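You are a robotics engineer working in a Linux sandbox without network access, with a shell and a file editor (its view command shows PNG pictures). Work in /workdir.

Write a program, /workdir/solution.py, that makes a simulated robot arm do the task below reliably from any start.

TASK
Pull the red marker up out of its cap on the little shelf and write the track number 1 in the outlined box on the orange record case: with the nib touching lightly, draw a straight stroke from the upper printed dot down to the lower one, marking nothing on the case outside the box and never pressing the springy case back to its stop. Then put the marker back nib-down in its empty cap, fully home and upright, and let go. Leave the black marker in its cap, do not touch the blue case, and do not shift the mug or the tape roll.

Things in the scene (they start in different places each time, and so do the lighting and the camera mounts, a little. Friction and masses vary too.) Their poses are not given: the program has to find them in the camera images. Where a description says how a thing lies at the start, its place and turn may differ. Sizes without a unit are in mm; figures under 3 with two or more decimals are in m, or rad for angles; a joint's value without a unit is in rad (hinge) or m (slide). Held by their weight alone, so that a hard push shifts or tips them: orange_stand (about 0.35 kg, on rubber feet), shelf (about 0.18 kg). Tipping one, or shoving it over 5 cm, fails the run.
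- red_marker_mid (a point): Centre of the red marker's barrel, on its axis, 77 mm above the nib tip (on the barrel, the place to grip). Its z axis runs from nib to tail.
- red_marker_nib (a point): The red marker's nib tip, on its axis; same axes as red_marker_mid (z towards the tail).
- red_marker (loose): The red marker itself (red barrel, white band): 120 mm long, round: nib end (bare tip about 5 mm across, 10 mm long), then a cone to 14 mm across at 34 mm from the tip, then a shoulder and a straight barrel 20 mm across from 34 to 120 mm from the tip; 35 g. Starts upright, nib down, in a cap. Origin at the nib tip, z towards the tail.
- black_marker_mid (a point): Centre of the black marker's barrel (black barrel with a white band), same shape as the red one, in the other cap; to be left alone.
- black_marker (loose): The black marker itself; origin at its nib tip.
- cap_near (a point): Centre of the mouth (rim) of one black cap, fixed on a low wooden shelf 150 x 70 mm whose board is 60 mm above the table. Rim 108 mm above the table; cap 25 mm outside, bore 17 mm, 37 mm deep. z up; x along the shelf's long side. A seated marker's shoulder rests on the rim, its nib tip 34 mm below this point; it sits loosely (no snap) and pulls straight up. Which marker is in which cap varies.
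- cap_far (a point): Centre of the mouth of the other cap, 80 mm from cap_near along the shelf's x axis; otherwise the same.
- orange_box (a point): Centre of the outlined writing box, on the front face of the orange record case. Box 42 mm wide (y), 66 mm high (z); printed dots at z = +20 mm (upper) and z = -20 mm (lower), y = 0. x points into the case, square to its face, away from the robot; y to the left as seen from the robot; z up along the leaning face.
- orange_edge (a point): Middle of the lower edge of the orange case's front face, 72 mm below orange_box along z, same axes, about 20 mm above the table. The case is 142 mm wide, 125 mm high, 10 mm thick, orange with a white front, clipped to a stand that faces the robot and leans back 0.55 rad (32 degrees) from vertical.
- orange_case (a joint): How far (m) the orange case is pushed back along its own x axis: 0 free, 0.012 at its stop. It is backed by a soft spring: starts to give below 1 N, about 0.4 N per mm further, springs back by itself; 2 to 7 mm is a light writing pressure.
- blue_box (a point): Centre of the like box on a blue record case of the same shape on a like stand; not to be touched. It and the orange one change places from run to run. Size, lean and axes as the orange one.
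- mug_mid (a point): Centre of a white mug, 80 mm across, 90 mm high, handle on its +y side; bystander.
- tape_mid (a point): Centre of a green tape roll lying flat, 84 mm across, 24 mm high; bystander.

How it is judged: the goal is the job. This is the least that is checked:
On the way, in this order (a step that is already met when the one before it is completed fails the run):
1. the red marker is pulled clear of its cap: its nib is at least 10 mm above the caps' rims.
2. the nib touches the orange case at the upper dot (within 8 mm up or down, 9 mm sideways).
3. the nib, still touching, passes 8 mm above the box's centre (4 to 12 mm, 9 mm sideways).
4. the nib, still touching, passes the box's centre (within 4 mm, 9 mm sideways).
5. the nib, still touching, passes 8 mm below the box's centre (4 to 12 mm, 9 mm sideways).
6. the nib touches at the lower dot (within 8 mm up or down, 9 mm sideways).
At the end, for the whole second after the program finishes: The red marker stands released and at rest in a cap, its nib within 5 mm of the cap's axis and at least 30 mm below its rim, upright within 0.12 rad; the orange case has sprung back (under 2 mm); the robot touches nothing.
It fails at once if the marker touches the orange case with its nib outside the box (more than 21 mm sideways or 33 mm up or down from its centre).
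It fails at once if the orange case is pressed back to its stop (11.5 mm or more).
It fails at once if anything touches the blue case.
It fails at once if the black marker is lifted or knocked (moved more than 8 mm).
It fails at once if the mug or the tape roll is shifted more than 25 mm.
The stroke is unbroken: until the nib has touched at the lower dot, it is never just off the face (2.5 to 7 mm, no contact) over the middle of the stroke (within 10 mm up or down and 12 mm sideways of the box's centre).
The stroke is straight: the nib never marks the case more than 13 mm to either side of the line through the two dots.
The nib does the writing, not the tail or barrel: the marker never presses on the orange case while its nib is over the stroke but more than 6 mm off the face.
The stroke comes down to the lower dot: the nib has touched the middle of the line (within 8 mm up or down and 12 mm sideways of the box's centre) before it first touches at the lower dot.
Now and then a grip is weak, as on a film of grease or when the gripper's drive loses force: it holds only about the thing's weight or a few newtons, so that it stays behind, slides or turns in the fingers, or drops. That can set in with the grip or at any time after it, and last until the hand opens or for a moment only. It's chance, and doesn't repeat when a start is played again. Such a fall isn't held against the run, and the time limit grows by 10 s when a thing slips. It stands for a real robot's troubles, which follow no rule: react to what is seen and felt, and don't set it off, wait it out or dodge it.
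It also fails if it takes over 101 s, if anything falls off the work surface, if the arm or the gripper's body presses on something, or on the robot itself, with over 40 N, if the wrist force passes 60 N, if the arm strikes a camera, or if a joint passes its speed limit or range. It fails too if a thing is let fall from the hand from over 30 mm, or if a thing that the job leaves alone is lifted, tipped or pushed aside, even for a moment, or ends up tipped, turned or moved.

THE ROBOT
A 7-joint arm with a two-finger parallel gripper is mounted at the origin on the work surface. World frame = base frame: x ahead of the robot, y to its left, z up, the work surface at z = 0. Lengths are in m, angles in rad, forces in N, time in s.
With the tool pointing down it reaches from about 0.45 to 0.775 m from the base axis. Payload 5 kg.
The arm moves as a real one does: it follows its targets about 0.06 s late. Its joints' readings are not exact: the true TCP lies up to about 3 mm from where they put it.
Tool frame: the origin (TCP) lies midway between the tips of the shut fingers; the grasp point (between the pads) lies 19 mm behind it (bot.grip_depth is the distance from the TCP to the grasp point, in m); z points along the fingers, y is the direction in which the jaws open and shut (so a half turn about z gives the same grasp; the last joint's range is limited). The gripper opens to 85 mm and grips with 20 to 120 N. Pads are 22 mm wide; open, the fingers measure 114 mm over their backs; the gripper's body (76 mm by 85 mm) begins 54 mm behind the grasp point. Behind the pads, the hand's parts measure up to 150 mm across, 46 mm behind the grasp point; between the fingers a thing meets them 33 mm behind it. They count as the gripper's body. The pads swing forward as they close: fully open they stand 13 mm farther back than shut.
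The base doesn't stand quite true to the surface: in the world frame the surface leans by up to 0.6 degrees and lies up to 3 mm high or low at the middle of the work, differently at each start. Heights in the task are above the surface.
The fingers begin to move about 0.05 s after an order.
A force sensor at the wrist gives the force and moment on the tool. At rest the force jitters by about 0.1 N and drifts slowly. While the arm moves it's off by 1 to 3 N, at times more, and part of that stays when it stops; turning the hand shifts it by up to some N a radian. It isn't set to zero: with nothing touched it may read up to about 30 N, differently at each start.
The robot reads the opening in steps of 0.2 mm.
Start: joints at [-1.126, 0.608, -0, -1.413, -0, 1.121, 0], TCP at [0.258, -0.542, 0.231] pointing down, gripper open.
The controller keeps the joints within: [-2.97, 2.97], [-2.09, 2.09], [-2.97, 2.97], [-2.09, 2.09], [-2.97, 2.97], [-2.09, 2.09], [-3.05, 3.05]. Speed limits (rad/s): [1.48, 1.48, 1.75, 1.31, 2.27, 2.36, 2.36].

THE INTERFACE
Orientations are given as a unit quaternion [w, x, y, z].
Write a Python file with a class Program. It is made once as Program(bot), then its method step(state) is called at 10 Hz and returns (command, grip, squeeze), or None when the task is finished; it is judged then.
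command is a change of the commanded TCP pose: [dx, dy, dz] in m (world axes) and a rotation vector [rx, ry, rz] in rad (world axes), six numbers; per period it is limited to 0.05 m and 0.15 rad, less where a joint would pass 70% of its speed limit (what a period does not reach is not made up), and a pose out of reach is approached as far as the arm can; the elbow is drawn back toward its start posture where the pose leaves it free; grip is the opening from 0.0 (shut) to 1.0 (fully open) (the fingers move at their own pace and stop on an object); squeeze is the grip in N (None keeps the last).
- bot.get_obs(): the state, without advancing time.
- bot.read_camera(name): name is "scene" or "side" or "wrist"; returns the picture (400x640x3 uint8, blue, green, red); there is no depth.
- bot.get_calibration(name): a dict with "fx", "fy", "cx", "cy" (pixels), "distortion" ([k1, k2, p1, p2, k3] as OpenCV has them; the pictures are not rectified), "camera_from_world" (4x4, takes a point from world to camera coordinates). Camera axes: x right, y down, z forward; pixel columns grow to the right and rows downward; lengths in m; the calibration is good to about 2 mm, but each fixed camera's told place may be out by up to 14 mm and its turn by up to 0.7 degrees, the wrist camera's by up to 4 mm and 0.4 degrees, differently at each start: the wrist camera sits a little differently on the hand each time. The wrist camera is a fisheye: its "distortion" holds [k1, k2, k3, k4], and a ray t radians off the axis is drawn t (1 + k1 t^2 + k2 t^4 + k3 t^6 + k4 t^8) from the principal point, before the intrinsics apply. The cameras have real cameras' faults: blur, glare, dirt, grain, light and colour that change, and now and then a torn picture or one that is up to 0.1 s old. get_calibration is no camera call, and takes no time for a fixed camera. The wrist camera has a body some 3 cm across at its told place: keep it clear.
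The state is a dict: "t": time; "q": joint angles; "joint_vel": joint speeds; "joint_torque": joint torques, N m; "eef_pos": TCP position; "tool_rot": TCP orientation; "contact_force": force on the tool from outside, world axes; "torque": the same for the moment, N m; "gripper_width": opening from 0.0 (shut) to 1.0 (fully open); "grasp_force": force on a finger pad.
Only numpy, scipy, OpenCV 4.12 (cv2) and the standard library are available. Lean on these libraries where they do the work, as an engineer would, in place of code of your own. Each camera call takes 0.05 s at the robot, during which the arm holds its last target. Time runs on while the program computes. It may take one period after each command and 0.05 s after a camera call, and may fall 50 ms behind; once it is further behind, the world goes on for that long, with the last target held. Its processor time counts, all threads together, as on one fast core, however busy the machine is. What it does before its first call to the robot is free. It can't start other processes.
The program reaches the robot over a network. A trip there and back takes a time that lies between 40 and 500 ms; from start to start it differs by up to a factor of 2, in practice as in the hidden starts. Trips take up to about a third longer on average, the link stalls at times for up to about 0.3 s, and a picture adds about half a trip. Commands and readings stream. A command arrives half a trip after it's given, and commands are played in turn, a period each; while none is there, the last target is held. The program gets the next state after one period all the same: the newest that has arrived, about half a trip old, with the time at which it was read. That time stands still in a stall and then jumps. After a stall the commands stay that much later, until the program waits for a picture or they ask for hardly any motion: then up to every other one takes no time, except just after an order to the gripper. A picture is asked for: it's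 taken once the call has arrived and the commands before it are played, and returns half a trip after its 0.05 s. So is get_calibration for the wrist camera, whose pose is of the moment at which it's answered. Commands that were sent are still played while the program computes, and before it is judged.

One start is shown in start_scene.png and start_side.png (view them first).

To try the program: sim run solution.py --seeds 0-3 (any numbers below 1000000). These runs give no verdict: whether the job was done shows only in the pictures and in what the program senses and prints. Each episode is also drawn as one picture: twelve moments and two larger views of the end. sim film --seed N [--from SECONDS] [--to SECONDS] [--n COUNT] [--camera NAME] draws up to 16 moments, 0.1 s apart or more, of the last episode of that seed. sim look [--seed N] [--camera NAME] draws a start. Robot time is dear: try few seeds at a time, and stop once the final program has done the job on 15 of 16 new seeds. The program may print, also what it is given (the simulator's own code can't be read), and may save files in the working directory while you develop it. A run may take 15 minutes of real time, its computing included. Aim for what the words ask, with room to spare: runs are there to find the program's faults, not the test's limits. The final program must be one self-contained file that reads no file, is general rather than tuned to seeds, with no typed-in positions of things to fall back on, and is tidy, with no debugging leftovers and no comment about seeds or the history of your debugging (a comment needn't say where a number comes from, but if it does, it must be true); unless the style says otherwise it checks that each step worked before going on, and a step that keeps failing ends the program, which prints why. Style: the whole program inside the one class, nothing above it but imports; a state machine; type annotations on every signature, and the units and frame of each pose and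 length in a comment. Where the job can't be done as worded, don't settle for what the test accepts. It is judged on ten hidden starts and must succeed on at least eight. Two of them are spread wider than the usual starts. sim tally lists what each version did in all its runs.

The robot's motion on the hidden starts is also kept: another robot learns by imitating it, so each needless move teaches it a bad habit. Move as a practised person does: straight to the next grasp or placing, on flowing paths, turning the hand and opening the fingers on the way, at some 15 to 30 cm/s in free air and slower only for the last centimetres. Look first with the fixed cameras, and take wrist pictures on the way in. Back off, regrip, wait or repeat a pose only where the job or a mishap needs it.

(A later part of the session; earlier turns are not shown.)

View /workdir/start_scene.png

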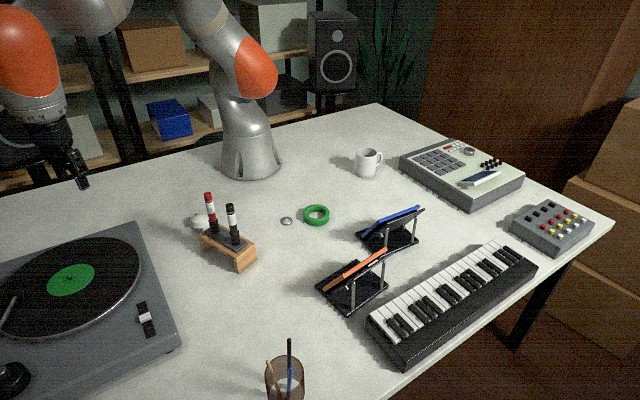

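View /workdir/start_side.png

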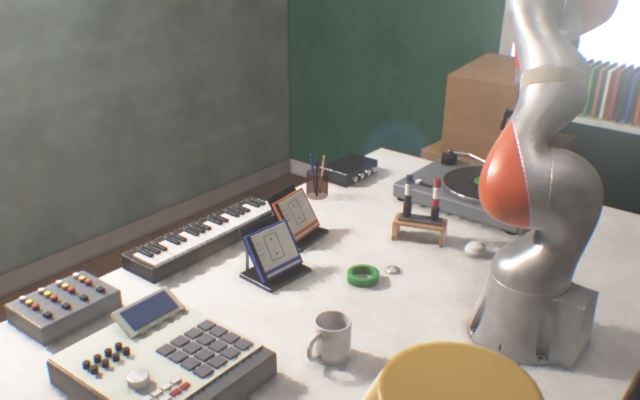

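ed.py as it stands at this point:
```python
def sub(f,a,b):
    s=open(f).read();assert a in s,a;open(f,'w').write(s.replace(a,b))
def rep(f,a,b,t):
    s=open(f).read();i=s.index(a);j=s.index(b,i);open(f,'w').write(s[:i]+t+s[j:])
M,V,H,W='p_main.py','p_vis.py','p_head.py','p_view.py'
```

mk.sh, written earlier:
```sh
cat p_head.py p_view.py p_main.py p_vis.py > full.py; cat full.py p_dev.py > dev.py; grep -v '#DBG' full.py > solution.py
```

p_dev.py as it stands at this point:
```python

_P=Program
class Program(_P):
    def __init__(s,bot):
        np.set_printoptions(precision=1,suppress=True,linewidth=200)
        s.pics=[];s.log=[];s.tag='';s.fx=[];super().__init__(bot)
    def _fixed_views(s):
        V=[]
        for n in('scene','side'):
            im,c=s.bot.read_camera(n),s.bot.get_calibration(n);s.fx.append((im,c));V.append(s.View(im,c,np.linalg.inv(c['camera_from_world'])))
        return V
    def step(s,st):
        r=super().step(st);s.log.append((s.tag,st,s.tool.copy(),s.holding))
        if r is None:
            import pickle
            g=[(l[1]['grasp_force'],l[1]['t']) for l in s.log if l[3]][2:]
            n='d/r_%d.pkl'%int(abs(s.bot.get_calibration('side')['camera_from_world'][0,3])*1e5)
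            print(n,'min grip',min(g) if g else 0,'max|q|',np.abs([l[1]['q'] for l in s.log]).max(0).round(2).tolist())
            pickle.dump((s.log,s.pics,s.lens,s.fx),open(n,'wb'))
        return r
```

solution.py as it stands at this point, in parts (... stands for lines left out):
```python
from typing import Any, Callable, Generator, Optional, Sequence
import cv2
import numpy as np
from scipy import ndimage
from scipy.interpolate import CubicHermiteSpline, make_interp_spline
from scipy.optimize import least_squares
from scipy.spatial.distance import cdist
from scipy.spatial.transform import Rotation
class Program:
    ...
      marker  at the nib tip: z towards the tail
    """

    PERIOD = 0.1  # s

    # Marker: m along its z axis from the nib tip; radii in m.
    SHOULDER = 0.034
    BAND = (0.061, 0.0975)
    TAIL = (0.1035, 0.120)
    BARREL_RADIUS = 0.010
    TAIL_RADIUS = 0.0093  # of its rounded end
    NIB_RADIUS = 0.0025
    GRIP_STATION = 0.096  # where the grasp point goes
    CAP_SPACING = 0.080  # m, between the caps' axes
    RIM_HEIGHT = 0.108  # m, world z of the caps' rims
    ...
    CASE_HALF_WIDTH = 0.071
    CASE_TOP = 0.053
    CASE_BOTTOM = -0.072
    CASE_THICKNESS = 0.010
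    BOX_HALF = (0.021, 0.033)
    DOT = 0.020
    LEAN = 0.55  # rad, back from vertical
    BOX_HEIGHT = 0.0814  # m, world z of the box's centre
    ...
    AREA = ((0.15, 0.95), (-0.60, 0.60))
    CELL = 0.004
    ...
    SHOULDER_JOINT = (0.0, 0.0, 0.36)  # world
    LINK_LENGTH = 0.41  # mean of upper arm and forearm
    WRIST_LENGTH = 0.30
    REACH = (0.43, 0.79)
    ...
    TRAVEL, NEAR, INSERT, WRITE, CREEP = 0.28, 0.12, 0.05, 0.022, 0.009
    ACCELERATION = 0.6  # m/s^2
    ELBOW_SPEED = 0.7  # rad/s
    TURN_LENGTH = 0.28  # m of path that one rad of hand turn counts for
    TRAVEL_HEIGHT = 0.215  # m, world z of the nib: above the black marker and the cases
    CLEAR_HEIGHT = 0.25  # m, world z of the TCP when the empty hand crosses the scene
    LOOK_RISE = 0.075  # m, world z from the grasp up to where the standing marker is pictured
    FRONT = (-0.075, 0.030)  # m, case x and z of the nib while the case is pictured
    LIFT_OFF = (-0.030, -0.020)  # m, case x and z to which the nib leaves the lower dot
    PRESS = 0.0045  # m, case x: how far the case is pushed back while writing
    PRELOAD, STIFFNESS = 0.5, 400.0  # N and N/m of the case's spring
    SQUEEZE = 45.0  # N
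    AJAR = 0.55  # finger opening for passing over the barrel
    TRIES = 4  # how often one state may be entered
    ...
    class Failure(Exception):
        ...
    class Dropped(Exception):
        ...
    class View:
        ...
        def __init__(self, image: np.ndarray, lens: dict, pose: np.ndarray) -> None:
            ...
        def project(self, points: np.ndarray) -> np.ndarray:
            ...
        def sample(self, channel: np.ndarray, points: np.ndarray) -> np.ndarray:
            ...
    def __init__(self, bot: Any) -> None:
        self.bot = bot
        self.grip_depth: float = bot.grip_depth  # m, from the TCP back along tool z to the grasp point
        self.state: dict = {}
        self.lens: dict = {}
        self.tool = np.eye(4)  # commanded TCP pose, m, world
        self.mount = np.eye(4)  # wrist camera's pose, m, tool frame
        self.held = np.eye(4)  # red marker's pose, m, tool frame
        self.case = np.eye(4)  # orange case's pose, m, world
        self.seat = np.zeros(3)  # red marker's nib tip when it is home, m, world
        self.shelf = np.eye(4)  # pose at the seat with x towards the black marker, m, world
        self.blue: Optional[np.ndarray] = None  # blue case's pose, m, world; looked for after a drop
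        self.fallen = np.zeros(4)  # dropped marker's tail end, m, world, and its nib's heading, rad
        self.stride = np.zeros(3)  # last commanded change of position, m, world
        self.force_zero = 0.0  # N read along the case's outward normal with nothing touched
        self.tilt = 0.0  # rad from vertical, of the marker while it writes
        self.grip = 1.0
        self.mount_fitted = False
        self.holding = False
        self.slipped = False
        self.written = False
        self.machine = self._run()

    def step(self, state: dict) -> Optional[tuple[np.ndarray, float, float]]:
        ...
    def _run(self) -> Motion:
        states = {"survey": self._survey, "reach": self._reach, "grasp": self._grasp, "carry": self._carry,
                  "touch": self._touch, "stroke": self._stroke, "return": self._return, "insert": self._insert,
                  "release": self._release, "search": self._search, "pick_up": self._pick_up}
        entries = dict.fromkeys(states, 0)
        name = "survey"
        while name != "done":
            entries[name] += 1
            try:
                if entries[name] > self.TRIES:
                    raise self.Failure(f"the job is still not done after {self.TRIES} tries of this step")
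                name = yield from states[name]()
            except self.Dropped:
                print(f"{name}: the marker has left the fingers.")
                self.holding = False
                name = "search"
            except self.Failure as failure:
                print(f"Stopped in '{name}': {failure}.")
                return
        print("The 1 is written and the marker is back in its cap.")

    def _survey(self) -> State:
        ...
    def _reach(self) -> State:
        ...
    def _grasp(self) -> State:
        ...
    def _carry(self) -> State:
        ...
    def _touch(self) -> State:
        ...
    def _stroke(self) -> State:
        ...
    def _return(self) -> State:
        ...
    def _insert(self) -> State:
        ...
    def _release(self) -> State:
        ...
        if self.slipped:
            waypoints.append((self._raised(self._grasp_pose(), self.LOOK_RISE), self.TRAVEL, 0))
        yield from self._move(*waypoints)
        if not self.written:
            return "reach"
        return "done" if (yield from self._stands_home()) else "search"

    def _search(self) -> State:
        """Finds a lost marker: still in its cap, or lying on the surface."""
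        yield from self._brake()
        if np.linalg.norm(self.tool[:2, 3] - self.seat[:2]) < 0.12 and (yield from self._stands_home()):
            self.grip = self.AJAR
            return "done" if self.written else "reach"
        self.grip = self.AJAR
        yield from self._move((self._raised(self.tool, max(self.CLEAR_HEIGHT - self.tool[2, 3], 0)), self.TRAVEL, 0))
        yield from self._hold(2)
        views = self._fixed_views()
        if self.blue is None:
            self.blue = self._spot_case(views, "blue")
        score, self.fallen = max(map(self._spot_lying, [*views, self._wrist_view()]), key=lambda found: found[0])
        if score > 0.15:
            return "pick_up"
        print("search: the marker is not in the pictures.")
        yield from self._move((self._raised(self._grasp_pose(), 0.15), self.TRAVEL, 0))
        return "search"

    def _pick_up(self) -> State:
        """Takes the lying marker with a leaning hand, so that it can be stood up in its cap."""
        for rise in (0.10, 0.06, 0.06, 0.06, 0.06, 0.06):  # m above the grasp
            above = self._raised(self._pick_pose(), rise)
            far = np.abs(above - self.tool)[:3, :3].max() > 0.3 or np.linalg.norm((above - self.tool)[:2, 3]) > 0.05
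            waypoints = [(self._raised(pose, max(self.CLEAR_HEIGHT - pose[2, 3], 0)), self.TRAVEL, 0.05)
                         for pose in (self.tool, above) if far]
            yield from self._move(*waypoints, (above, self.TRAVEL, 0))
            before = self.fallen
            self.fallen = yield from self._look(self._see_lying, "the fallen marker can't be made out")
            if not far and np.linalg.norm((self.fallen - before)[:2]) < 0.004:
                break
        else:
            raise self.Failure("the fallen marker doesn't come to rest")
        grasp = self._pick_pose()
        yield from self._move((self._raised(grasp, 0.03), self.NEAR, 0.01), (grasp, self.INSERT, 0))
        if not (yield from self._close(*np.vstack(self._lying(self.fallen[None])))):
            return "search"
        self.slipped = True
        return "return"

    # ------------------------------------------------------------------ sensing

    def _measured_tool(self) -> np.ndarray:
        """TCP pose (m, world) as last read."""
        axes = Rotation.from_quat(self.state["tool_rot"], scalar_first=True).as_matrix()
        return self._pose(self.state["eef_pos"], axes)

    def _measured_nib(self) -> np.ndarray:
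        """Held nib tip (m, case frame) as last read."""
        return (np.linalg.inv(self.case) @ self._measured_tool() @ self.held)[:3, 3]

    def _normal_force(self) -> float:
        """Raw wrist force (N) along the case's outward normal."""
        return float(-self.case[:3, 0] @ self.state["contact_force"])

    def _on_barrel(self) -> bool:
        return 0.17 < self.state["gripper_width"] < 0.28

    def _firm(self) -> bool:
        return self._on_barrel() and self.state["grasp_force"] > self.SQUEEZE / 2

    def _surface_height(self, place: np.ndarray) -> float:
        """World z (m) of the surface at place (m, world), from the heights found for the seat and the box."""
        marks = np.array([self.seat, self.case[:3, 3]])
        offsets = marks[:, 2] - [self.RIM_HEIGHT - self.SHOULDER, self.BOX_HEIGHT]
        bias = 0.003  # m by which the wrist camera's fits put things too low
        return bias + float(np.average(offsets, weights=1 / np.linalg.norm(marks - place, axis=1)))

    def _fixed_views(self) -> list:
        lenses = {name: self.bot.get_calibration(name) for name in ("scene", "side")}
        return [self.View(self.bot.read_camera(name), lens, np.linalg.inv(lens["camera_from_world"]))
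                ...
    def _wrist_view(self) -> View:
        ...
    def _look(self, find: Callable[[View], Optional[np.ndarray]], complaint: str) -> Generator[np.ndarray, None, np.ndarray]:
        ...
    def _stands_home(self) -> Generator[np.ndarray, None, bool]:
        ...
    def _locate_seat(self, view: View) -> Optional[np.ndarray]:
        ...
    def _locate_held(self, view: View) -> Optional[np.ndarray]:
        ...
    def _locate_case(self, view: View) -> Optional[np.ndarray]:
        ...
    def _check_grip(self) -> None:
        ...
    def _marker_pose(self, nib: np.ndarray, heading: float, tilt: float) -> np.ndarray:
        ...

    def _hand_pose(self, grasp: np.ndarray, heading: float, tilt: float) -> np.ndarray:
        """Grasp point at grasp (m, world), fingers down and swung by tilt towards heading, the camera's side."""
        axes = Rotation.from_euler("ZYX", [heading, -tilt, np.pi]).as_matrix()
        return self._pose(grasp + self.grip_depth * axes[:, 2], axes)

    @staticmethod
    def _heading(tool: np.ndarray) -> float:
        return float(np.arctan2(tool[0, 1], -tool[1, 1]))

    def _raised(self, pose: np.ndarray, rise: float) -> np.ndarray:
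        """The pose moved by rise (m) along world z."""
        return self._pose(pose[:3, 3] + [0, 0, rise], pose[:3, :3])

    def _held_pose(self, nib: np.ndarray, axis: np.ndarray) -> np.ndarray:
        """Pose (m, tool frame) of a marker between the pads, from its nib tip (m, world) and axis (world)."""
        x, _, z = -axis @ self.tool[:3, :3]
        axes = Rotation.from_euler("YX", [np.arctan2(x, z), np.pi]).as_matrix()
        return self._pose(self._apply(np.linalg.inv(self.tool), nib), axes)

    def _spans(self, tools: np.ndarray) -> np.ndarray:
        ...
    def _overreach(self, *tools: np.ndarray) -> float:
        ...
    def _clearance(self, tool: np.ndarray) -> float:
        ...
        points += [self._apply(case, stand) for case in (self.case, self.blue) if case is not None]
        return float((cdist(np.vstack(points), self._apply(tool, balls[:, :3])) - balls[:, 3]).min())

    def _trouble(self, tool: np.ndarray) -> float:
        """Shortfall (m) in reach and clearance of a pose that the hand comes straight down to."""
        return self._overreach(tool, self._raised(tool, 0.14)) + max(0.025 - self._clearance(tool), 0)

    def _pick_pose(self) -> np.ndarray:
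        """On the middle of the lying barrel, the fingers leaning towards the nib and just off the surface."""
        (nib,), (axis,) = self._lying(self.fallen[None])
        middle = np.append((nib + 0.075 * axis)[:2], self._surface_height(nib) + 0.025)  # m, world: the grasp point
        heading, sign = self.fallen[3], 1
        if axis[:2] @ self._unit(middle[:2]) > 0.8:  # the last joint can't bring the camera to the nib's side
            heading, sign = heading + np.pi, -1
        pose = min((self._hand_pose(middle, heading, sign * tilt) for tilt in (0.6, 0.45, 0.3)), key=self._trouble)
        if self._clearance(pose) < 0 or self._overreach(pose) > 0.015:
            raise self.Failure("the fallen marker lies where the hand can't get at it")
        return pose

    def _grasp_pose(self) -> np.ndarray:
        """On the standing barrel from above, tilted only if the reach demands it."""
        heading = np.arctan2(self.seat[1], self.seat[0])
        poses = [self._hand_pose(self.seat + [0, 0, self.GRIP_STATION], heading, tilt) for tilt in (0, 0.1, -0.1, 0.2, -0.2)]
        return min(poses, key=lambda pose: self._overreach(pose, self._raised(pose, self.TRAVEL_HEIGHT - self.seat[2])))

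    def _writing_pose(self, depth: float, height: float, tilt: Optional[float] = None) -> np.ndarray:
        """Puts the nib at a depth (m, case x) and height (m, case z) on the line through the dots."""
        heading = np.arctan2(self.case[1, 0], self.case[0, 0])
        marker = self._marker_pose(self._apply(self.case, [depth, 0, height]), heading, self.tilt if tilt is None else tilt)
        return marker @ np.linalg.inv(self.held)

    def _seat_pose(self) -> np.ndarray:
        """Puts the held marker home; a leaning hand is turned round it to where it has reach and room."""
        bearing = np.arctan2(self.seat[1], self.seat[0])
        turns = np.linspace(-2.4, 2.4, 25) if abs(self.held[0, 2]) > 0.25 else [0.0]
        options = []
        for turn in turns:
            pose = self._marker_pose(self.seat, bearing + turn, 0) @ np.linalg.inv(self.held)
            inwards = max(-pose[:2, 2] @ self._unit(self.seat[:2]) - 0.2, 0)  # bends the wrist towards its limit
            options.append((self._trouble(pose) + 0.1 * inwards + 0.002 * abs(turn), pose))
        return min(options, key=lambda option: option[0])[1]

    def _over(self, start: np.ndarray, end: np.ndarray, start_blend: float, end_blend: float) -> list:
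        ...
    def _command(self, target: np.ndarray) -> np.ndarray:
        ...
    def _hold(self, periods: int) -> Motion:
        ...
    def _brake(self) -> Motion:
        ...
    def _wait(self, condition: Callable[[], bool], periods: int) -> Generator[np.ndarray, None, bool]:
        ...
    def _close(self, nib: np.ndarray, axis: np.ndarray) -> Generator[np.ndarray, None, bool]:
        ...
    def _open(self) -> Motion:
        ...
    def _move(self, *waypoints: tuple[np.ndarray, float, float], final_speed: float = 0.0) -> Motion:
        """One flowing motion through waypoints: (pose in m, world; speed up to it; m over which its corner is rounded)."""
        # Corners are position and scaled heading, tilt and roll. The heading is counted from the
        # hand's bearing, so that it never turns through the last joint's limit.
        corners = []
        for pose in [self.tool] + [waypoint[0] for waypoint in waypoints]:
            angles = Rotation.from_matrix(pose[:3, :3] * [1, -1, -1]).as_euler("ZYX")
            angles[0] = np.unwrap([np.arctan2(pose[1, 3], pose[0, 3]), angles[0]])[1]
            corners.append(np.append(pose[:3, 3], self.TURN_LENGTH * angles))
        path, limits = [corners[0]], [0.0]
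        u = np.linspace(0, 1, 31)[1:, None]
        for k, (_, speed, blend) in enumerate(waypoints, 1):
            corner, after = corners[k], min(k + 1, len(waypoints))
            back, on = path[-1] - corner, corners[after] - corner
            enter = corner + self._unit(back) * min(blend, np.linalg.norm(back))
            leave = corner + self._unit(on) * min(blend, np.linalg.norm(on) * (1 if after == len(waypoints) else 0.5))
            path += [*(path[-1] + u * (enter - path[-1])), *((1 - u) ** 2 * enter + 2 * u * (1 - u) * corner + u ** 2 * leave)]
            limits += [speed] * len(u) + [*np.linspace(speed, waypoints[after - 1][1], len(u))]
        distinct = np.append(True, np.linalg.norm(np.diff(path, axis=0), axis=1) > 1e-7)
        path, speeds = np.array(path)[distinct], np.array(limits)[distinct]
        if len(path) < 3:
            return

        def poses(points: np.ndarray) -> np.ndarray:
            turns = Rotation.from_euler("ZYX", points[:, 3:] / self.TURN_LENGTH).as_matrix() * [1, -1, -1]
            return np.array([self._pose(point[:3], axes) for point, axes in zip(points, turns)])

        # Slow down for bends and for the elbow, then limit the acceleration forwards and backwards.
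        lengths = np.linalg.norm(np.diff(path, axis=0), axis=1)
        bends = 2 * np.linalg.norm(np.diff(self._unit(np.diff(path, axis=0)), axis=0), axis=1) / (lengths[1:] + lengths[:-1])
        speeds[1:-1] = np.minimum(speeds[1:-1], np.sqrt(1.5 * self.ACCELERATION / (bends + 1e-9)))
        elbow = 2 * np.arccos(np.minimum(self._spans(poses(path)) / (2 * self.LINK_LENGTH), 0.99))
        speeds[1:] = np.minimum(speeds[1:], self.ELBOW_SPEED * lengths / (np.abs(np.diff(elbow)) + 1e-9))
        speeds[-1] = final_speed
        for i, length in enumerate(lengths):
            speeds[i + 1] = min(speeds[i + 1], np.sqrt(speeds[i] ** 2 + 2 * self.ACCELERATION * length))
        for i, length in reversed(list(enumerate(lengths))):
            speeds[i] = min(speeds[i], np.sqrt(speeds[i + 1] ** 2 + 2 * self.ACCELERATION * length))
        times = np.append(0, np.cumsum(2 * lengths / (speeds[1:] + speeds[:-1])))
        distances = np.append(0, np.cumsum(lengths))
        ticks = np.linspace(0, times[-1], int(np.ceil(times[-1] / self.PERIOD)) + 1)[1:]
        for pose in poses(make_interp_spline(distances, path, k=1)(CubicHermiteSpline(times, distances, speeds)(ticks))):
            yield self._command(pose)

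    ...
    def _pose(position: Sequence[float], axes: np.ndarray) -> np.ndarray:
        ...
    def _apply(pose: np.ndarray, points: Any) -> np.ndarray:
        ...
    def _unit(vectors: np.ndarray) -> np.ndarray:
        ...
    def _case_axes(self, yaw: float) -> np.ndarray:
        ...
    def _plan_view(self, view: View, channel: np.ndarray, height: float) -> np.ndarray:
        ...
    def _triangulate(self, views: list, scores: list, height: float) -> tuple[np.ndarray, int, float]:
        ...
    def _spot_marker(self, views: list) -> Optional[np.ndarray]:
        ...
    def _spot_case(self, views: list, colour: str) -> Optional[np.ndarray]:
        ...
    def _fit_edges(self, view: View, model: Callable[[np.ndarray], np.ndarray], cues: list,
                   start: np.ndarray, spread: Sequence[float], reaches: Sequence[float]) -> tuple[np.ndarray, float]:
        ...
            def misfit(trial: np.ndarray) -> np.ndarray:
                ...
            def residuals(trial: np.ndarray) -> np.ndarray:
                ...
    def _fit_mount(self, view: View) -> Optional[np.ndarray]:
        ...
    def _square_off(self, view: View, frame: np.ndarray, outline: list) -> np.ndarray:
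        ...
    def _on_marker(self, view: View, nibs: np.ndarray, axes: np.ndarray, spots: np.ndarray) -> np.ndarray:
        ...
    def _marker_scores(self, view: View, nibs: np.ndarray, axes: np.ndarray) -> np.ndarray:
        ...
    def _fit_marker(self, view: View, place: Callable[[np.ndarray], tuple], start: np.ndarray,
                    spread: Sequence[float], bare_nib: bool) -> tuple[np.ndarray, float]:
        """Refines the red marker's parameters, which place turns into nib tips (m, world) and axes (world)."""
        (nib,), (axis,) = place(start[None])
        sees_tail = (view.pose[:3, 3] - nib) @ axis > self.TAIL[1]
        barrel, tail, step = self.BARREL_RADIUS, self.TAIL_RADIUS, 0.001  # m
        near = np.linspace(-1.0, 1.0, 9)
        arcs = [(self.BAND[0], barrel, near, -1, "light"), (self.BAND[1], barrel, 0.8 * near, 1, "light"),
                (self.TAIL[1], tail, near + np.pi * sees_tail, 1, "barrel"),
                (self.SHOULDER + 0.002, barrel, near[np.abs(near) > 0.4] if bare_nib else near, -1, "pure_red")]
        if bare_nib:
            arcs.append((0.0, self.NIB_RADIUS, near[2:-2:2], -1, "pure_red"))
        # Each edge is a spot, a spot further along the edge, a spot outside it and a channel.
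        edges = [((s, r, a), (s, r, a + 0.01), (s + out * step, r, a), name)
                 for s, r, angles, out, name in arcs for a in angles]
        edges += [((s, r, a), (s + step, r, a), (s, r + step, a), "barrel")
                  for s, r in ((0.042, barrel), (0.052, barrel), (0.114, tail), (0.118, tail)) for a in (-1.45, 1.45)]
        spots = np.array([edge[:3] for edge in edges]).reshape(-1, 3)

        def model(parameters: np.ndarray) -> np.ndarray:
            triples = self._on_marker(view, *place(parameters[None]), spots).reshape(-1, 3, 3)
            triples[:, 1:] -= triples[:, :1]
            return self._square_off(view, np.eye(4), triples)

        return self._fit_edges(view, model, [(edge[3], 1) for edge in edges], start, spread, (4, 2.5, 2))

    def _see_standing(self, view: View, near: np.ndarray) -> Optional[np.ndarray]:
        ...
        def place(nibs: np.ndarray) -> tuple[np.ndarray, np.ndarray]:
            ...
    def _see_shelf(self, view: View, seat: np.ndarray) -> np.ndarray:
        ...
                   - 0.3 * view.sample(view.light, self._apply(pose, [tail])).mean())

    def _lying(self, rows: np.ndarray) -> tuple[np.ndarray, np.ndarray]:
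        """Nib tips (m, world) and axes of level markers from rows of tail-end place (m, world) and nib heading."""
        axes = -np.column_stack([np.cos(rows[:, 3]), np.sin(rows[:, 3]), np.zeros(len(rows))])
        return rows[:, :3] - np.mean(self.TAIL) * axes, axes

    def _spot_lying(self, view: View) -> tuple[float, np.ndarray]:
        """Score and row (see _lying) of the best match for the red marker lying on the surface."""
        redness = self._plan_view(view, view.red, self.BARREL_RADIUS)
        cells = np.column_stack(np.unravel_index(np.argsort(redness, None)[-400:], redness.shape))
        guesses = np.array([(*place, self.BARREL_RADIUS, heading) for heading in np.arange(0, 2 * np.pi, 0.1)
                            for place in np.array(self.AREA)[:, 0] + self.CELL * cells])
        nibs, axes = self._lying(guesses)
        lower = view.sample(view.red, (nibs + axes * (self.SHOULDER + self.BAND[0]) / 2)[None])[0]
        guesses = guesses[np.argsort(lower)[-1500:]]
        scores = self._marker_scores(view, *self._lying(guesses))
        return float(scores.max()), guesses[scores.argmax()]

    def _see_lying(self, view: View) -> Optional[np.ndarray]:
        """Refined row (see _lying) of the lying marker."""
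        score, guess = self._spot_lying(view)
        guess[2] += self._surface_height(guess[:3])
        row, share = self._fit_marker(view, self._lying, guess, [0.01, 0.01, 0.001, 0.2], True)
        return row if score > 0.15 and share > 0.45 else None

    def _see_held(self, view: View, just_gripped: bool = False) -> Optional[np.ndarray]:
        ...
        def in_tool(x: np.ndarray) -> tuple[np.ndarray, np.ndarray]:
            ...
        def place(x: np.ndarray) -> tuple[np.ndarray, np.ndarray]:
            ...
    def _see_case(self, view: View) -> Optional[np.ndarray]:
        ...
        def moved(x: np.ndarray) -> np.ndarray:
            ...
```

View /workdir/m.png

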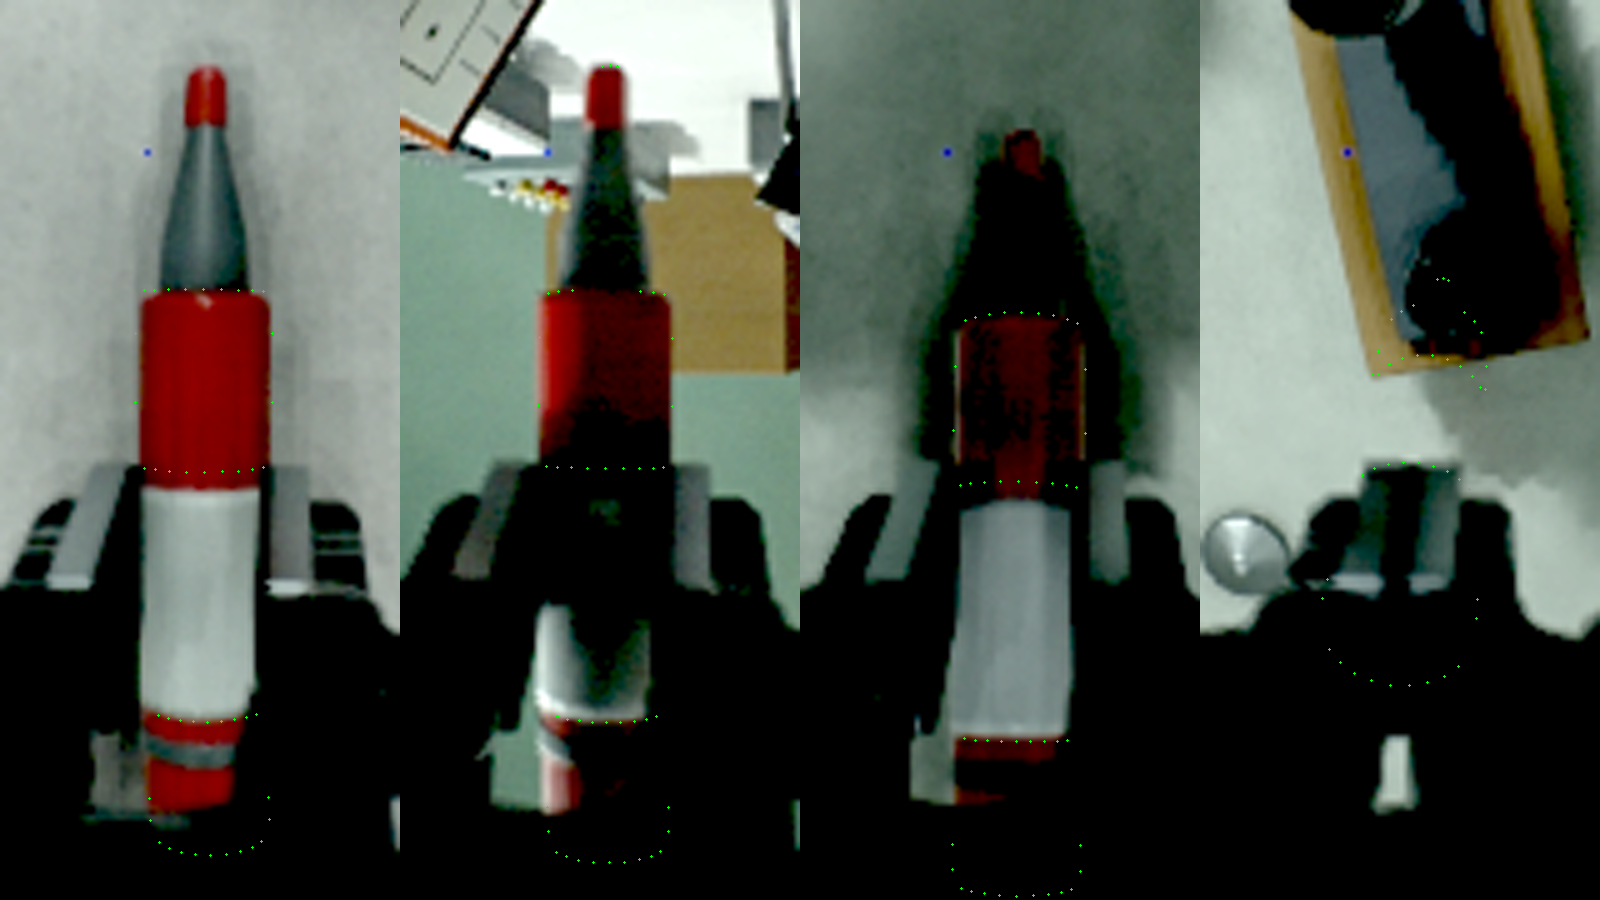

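```bash
cd /workdir; python3 - <<'E'
from ed import *
sub(H,'(0.061, 0.0975)','(0.063, 0.0968)')
rep(V,'        sees_tail =','        spots = np','''        barrel, tail, step = self.BARREL_RADIUS, self.TAIL_RADIUS, 0.001  # m
        near = np.linspace(-1.0, 1.0, 9)
        # Arcs: m along the axis, apparent radius in m, angles, outward direction, channel.
        arcs = [(self.BAND[0], 0.0108, 0.9 * near, -1, "light"), (self.BAND[1], 0.0097, 0.8 * near, 1, "light"),
                (self.SHOULDER, 0.0094, near[np.abs(near) > 0.4] if bare_nib else near, -1, "pure_red")]
        flanks = [(0.042, barrel), (0.052, barrel)]
        if bare_nib:
            arcs.append((0.0, self.NIB_RADIUS, near[2:-2:2], -1, "pure_red"))
        if (view.pose[:3, 3] - nib) @ axis > self.TAIL[1] + 0.02:  # the tail's end face is in view
            arcs.append((self.TAIL[1], tail, near + np.pi, 1, "barrel"))
            flanks += [(0.114, tail), (0.118, tail)]
        # Each edge is a spot, a spot further along the edge, a spot outside it and a channel.
        edges = [((s, r, a), (s, r, a + 0.01), (s + out * step, r, a), name)
                 for s, r, angles, out, name in arcs for a in angles]
        edges += [((s, r, a), (s + step, r, a), (s, r + step, a), "barrel") for s, r in flanks for a in (-1.45, 1.45)]
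''')
sub(V,'''def _spot_lying(self, view: View) -> tuple[float, np.ndarray]:
        """Score and row (see _lying) of the best match for the red marker lying on the surface."""
        redness = self._plan_view(view, view.red, self.BARREL_RADIUS)
        cells = np.column_stack(np.unravel_index(np.argsort(redness, None)[-400:], redness.shape))
''','''def _spot_lying(self, view: View, within: float = np.inf) -> tuple[float, np.ndarray]:
        """Score and row (see _lying) of the best match for the lying marker within some m of where it was last seen."""
        redness = self._plan_view(view, view.red, self.BARREL_RADIUS)
        places = np.array(self.AREA)[:, 0] + self.CELL * np.indices(redness.shape).reshape(2, -1).T  # m, world x and y
        redness = redness.ravel() * (np.linalg.norm(places - self.fallen[:2], axis=1) < within)
''')
sub(V,'for place in np.array(self.AREA)[:, 0] + self.CELL * cells])','for place in places[np.argsort(redness)[-400:]]])')
sub(V,'self._spot_lying(view)\n','self._spot_lying(view, 0.15)\n')
sub(V,'return row if score > 0.15 and share > 0.45','return row if score > 0.15 and share > 0.55')
rep(M,'    def _search','    # ------------------------------------------------------------------ sensing','''    def _search(self) -> State:
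        """Finds a lost marker: still in its cap, or lying on the surface."""
        self.grip = self.AJAR
        yield from self._brake()
        if np.linalg.norm(self.tool[:2, 3] - self.seat[:2]) < 0.12 and (yield from self._stands_home()):
            return "done" if self.written else "reach"
        yield from self._move((self._aloft(self.tool), self.TRAVEL, 0))
        self.views = self._fixed_views()
        standing = self._spot_marker(self.views)
        score, self.fallen = max(map(self._spot_lying, self.views), key=lambda found: found[0])
        if score < 0.15 or (standing is not None and np.linalg.norm(standing - self.seat) < 0.04):
            yield from self._move((self._aloft(self._grasp_pose()), self.TRAVEL, 0))
            return "search"
        self.blue = self._spot_case(self.views, "blue")
        spot = np.clip(np.linalg.norm(self.fallen[:2]) - 0.05, 0.42, 0.70) * self._unit(self.fallen[:2])  # m, world
        yield from self._move((self._aloft(self._hand_pose(np.append(spot, 0), self._bearing(spot), 0)), self.TRAVEL, 0))
        yield from self._hold(2)
        fallen = self._see_lying(self._wrist_view())
        if fallen is None:
            print("search: the marker is not where the fixed cameras showed it.")
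            return "search"
        self.fallen = fallen
        return "pick_up"

    def _pick_up(self) -> State:
        """Takes the lying marker, once two pictures agree that it has stopped rolling."""
        for attempt in range(self.TRIES):
            above = self._raised(self._pick_pose(), 0.07)
            waypoints = [] if attempt else [(self._aloft(pose), self.TRAVEL, 0.05) for pose in (self.tool, above)]
            yield from self._move(*waypoints, (above, self.TRAVEL, 0))
            before = self.fallen
            self.fallen = yield from self._look(self._see_lying, "the fallen marker can't be made out")
            if np.linalg.norm((self.fallen - before)[:2]) < 0.006:
                break
        else:
            raise self.Failure("the fallen marker doesn't come to rest")
        grasp = self._pick_pose()
        yield from self._move((self._raised(grasp, 0.03), self.NEAR, 0.01), (grasp, self.INSERT, 0))
        (nib,), (axis,) = self._lying(self.fallen[None])
        if not (yield from self._close(nib, axis)):
            return "search"
        self.slipped = True
        return "return" if grasp[:3, 2] @ axis < -0.1 else "turn_round"

    def _turn_round(self) -> State:
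        """Lays the marker on bare surface, turned so that a hand leaning towards its nib can reach it."""
        footprint = np.mgrid[-0.06:0.09:11j, -0.05:0.05:7j, 0:1].reshape(3, -1).T  # m, x towards the nib
        options = []
        for x, y, turn in np.mgrid[0.38:0.54:5j, -0.2:0.2:9j, -1.9:1.9:2j].reshape(3, -1).T:  # m, world; rad
            heading = np.arctan2(y, x) + turn
            spot = self._marker_pose(np.array([x, y, 0]), heading, 0)
            clutter = np.ptp(self.views[0].sample(self.views[0].light, self._apply(spot, [footprint])))
            trouble = self._trouble(self._hand_pose(spot[:3, 3], heading, 0.6))
            distance = np.linalg.norm(spot[:2, 3] - self.fallen[:2])
            options.append((trouble + 0.1 * clutter + 0.03 * distance, self._apply(spot, [0.075, 0, 0]), heading))
        _, nib, heading = min(options, key=lambda option: option[0])
        nib[2] = self._surface_height(nib) + self.BARREL_RADIUS + 0.003
        side = np.sign(-self.held[0, 2])  # 1 if the nib is on the camera's side
        down = self._marker_pose(nib, heading + np.pi * (side < 0), side * np.pi / 2) @ np.linalg.inv(self.held)
        yield from self._move((self._aloft(self.tool), self.TRAVEL, 0.05), (self._aloft(down), self.TRAVEL, 0.05),
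                              (self._raised(down, 0.03), self.TRAVEL, 0.01), (down, self.INSERT, 0))
        yield from self._open()
        self.fallen = np.append(self._apply(down @ self.held, [0, 0, np.mean(self.TAIL)]), heading)
        return "pick_up"

''')
rep(M,'    def _pick_pose','    def _grasp_pose','''    def _pick_pose(self) -> np.ndarray:
        """On the middle of the lying barrel, just off the surface.

        Only a hand leaning towards the nib can stand the marker in its cap, so those tilts come first.
        """
        (nib,), (axis,) = self._lying(self.fallen[None])
        middle = np.append((nib + 0.075 * axis)[:2], self._surface_height(nib))  # m, world
        sign = -1 if axis[:2] @ self._unit(middle[:2]) > 0.8 else 1  # -1: the last joint's range puts the camera at the tail
        for tilt in (0.6, 0.45, 0.3, 0.0, -0.3, -0.6):
            height = 0.003 + self.grip_depth * np.cos(tilt) + 0.011 * abs(np.sin(tilt))  # m: the pads' corners stay clear
            pose = self._hand_pose(middle + [0, 0, height], self._bearing(-sign * axis), sign * tilt)
            if self._clearance(pose) > 0.008 and self._overreach(pose, self._raised(pose, 0.07)) < 0.01:
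                print("pick", round(self._clearance(pose), 3), sign, tilt)  #DBG
                return pose
        raise self.Failure("the fallen marker lies where the hand can't get at it")

''')
sub(M,'''    def _held_pose''','''    def _aloft(self, pose: np.ndarray) -> np.ndarray:
        return self._raised(pose, max(self.CLEAR_HEIGHT - pose[2, 3], 0))

    def _held_pose''')
rep(M,'    def _heading','    def _raised','''    def _bearing(vector: np.ndarray) -> float:
        """Direction (rad, about world z) of a world vector."""
        return float(np.arctan2(vector[1], vector[0]))

''')
sub(M,'np.arctan2(self.seat[1], self.seat[0])','self._bearing(self.seat)')
sub(M,'np.arctan2(self.case[1, 0], self.case[0, 0])','self._bearing(self.case[:, 0])')
sub(M,'np.arctan2(pose[1, 3], pose[0, 3])','self._bearing(pose[:, 3])')
sub(M,'        self.mount_fitted = False\n','')
sub(M,'        self.lens: dict = {}\n','        self.lens: dict = {}  # the wrist camera\'s calibration\n        self.views: list = []  # the fixed cameras\' pictures after a drop\n')
sub(M,'"pick_up": self._pick_up}','"pick_up": self._pick_up,\n                  "turn_round": self._turn_round}')
sub('p_dev.py',"_fixed_views(s)","_fixed_views(s)")
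E
sh mk.sh; cat dev.py drop_tail.py > dev2.py; sim run dev2.py --seeds 16,17,18,21 > o.txt; grep -vE '^    (stroke|face|case|mount|-- .* (survey|touch|stroke))|printed' o.txt | sed 's/peaks.*limit)//'
```

```text
seed 16: ran (64.78 s, 2.17 s of it while the program computed)
  : {'wrist_N': 7.22, 'joint_speed': 0.64}
    -- 0.0 reach
    standing [ 571.8 -182.3   73.6] 0.55 0.93
    -- 5.1 grasp
    held [ 0. -0. 96. -0.] [ 0.1 -0.3 95.  -1.5] 0.91
    -- 6.0 carry
    held [ 0.1 -0.3 95.  -1.5] [ 0.  -0.1 95.   4.1] 0.91
    nib moved [ 0.5  0.2 -0.1]
    -- 13.2 return
    return: the marker has left the fingers.
    -- 15.4 search
    standing [ 556.8 -136.7   74.7] 0.45 0.34
    standing [ 554.5 -138.9   74.9] 0.44 0.5
    lying 0.38 [ 498.  -72.   10. 5600.]
    lying 0.22 [ 570. -152.   10. 2400.]
    lying 0.82 [ 490.  -76.   10. 5500.]
       fit [ 489.2  -77.7   13.6 5556.6] 0.9
    -- 20.4 pick_up
    pick 0.03 1 0.45
    lying 0.81 [ 490.  -76.   10. 5500.]
       fit [ 488.3  -77.    13.5 5544.5] 0.68
    pick 0.031 1 0.45
    held [ -14.8    0.    75.  1120.8] [ -18.8   -0.2   74.4 1112.1] 0.94
    -- 25.1 return
    -- 28.4 insert
    held [ -18.8   -0.2   74.4 1112.1] [ -18.8   -0.5   74.5 1088.7] 0.74
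    nib moved [-1.1 -0.3  1.4]
    -- 31.4 release
    standing [ 572.6 -188.4   74.6] 0.17 0.3
    standing [ 572.3 -189.7   74.7] 0.26 0.32
    -- 36.1 search
    standing [ 572.2 -190.1   74.7] 0.28 0.32
    standing [ 572.3 -190.    74.7] 0.24 0.32
    lying 0.46 [ 546. -240.   10. 1200.]
    lying -0.07 [ 322. -560.   10. 5400.]
    lying 0.63 [ 542. -248.   10. 1300.]
       fit [ 538.3 -248.3   13.3 1248.5] 1.0
    -- 40.6 pick_up
    pick 0.01 1 0.6
    lying 0.71 [ 538. -248.   10. 1200.]
       fit [ 539.5 -248.8   12.8 1265.1] 0.94
    pick 0.01 1 0.6
    held [-15.6   0.   75.  970.8] [-18.3  -0.1  75.4 964.5] 0.84
    -- 46.6 return
    -- 51.4 insert
    held [-18.3  -0.1  75.4 964.5] [-18.1   0.   74.4 991.3] 0.81
    nib moved [ 0.9  0.1 -2.1]
    -- 54.3 release
    standing [ 610.4 -164.2   74.7] 0.22 0.2
    standing [ 610.6 -164.1   74.7] 0.13 0.2
    -- 58.8 search
    standing [ 606.6 -164.7   74.7] 0.14 0.27
    standing [ 606.8 -164.9   74.7] 0.14 0.3
    lying 0.44 [ 666. -112.   10. 3800.]
    lying 0.19 [ 698. -160.   10. 3600.]
    lying 0.69 [ 658. -116.   10. 3800.]
       fit [ 657.  -116.6   13.3 3811.9] 1.0
    -- 63.2 pick_up
    Stopped in 'pick_up': the fallen marker lies where the hand can't get at it.
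    d/r_40876.pkl min grip (0.0, 14.9583) max|q| [1.13, 1.2, 0.51, 2.05, 0.75, 1.89, 2.13]
seed 17: ran (44.33 s, 1.63 s of it while the program computed)
  : {'wrist_N': 7.18, 'joint_speed': 0.7}
    -- 0.0 reach
    standing [ 408.4 -319.1   73. ] 0.57 0.91
    -- 4.6 grasp
    held [-0. -0. 96. -0.] [-1.5 -0.2 99.8 -1.8] 0.7
    -- 5.5 carry
    held [-1.5 -0.2 99.8 -1.8] [ -1.4  -0.  100.2  -2. ] 0.95
    nib moved [0.1 0.2 0.4]
    -- 14.7 return
    return: the marker has left the fingers.
    -- 16.9 search
    lying 0.42 [ 278.  112.   10. 3300.]
    lying 0.29 [214.  88.  10. 100.]
    lying 0.84 [210. 104.  10. 100.]
       fit [212.  104.7  11.5  90.5] 0.87
    -- 21.0 pick_up
    pick 0.182 1 -0.6
    lying 0.91 [210. 104.  10. 100.]
       fit [211.5 103.7  11.8 105.5] 0.74
    pick 0.181 1 -0.6
    held [ -14.6    0.    75.  2170.8] [ -16.     0.4   75.2 2164. ] 0.58
    -- 26.1 turn_round
    -- 31.5 pick_up
    pick 0.082 1 0.6
    lying 0.63 [ 490.  -72.   10. 1100.]
       fit [ 490.5  -71.4   10.7 1133.6] 0.65
    pick 0.092 1 0.6
    off [ 62.8   5.5 -10.6] 0.00251339488425589
    lying 0.15 [ 530.   48.   10. 3600.]
       fit [ 525.4   50.8   11.8 3684.6] 0.06
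    lying 0.2 [ 526.   56.   10. 4100.]
       fit [ 522.7   51.3   11.9 4147.9] 0.1
    lying 0.19 [ 526.   56.   10. 4100.]
       fit [ 523.    51.3   11.9 4154. ] 0.1
    lying 0.14 [ 594. -108.   10. 4900.]
       fit [ 593.8 -113.3   10.7 4934.9] 0.09
    Stopped in 'pick_up': the fallen marker can't be made out.
    d/r_40746.pkl min grip (0.0, 16.5333) max|q| [1.13, 1.02, 1.03, 2.09, 1.77, 1.45, 2.4]
seed 18: ran (49.87 s, 1.17 s of it while the program computed)
  : {'wrist_N': 11.98, 'joint_speed': 0.5}
    -- 0.0 reach
    standing [ 516.  -174.4   74.2] 0.69 0.93
    -- 5.5 grasp
    held [ 0.  0. 96. -0.] [-0.  -0.1 95.5  5.4] 0.93
    -- 6.5 carry
    held [-0.  -0.1 95.5  5.4] [ 0.2  0.2 95.3 10.3] 0.82
    nib moved [ 0.6  0.3 -0.2]
    -- 14.0 return
    return: the marker has left the fingers.
    -- 16.1 search
    standing [ 495.7 -141.5   74.7] 0.08 0.32
    standing [ 499.2 -156.1   74.8] 0.08 0.2
    lying 0.43 [366. -96.  10. 400.]
    lying 0.22 [342. -72.  10. 400.]
    lying 0.76 [ 354. -104.   10.  500.]
       fit [ 352.4 -103.1   13.7  438.8] 0.94
    -- 21.4 pick_up
    pick 0.032 1 -0.3
    lying 0.81 [ 354. -104.   10.  500.]
       fit [ 354.8 -103.4   13.8  485.3] 0.81
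    pick 0.033 1 -0.3
    held [ -14.4   -0.    75.  1870.8] [ -17.4   -0.2   73.6 1870.9] 0.87
    -- 26.3 turn_round
    -- 31.6 pick_up
    pick 0.055 1 0.6
    lying 0.69 [ 446.  172.   10. 2300.]
       fit [ 450.4  172.4   13.1 2358.3] 0.9
    pick 0.053 1 0.6
    held [-15.9  -0.   75.  970.8] [-20.1   0.3  75.9 963.4] 0.87
    -- 37.4 return
    -- 41.3 insert
    held [-20.1   0.3  75.9 963.4] [-19.8   0.5  76.1 950.8] 0.71
    nib moved [-0.4  0.2  0.6]
    -- 44.4 release
    standing [ 517.3 -174.7   74.7] 0.64 0.91
    The 1 is written and the marker is back in its cap.
    d/r_42389.pkl min grip (0.0, 15.675) max|q| [1.13, 1.02, 0.38, 2.02, 0.7, 1.57, 2.49]
seed 21: stopped at 17.60 s: the force at the wrist passed 60 N (17.6 s, 0.88 s of it while the program computed)
  : {'wrist_N': 63.74, 'joint_speed': 0.34}
    -- 0.0 reach
    standing [ 424.8 -367.6   73.4] 0.51 0.91
    -- 5.0 grasp
    held [ 0. -0. 96. -0.] [ 0.2  0.1 94.9 -7.6] 0.82
    -- 6.1 carry
    carry: the grip has weakened.
    -- 8.5 return
    return: the marker has left the fingers.
    -- 8.6 search
    lying 0.2 [ 342.  128.   10. 5700.]
    lying 0.17 [ 386.   96.   10. 2500.]
    lying 0.73 [ 358.  124.   10. 5600.]
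       fit [ 359.3  123.8   12.8 5647.6] 1.0
    -- 12.9 pick_up
    pick 0.086 1 -0.3
    lying 0.73 [ 358.  124.   10. 5600.]
       fit [ 358.2  120.7   12.8 5658. ] 0.81
    pick 0.087 1 -0.3
seed 16 drawn, picture: /workdir/pics/film_42_16.png
seed 17 drawn, picture: /workdir/pics/film_42_17.png
seed 18 drawn, picture: /workdir/pics/film_42_18.png
seed 21 drawn, picture: /workdir/pics/film_42_21.png
4 run
```

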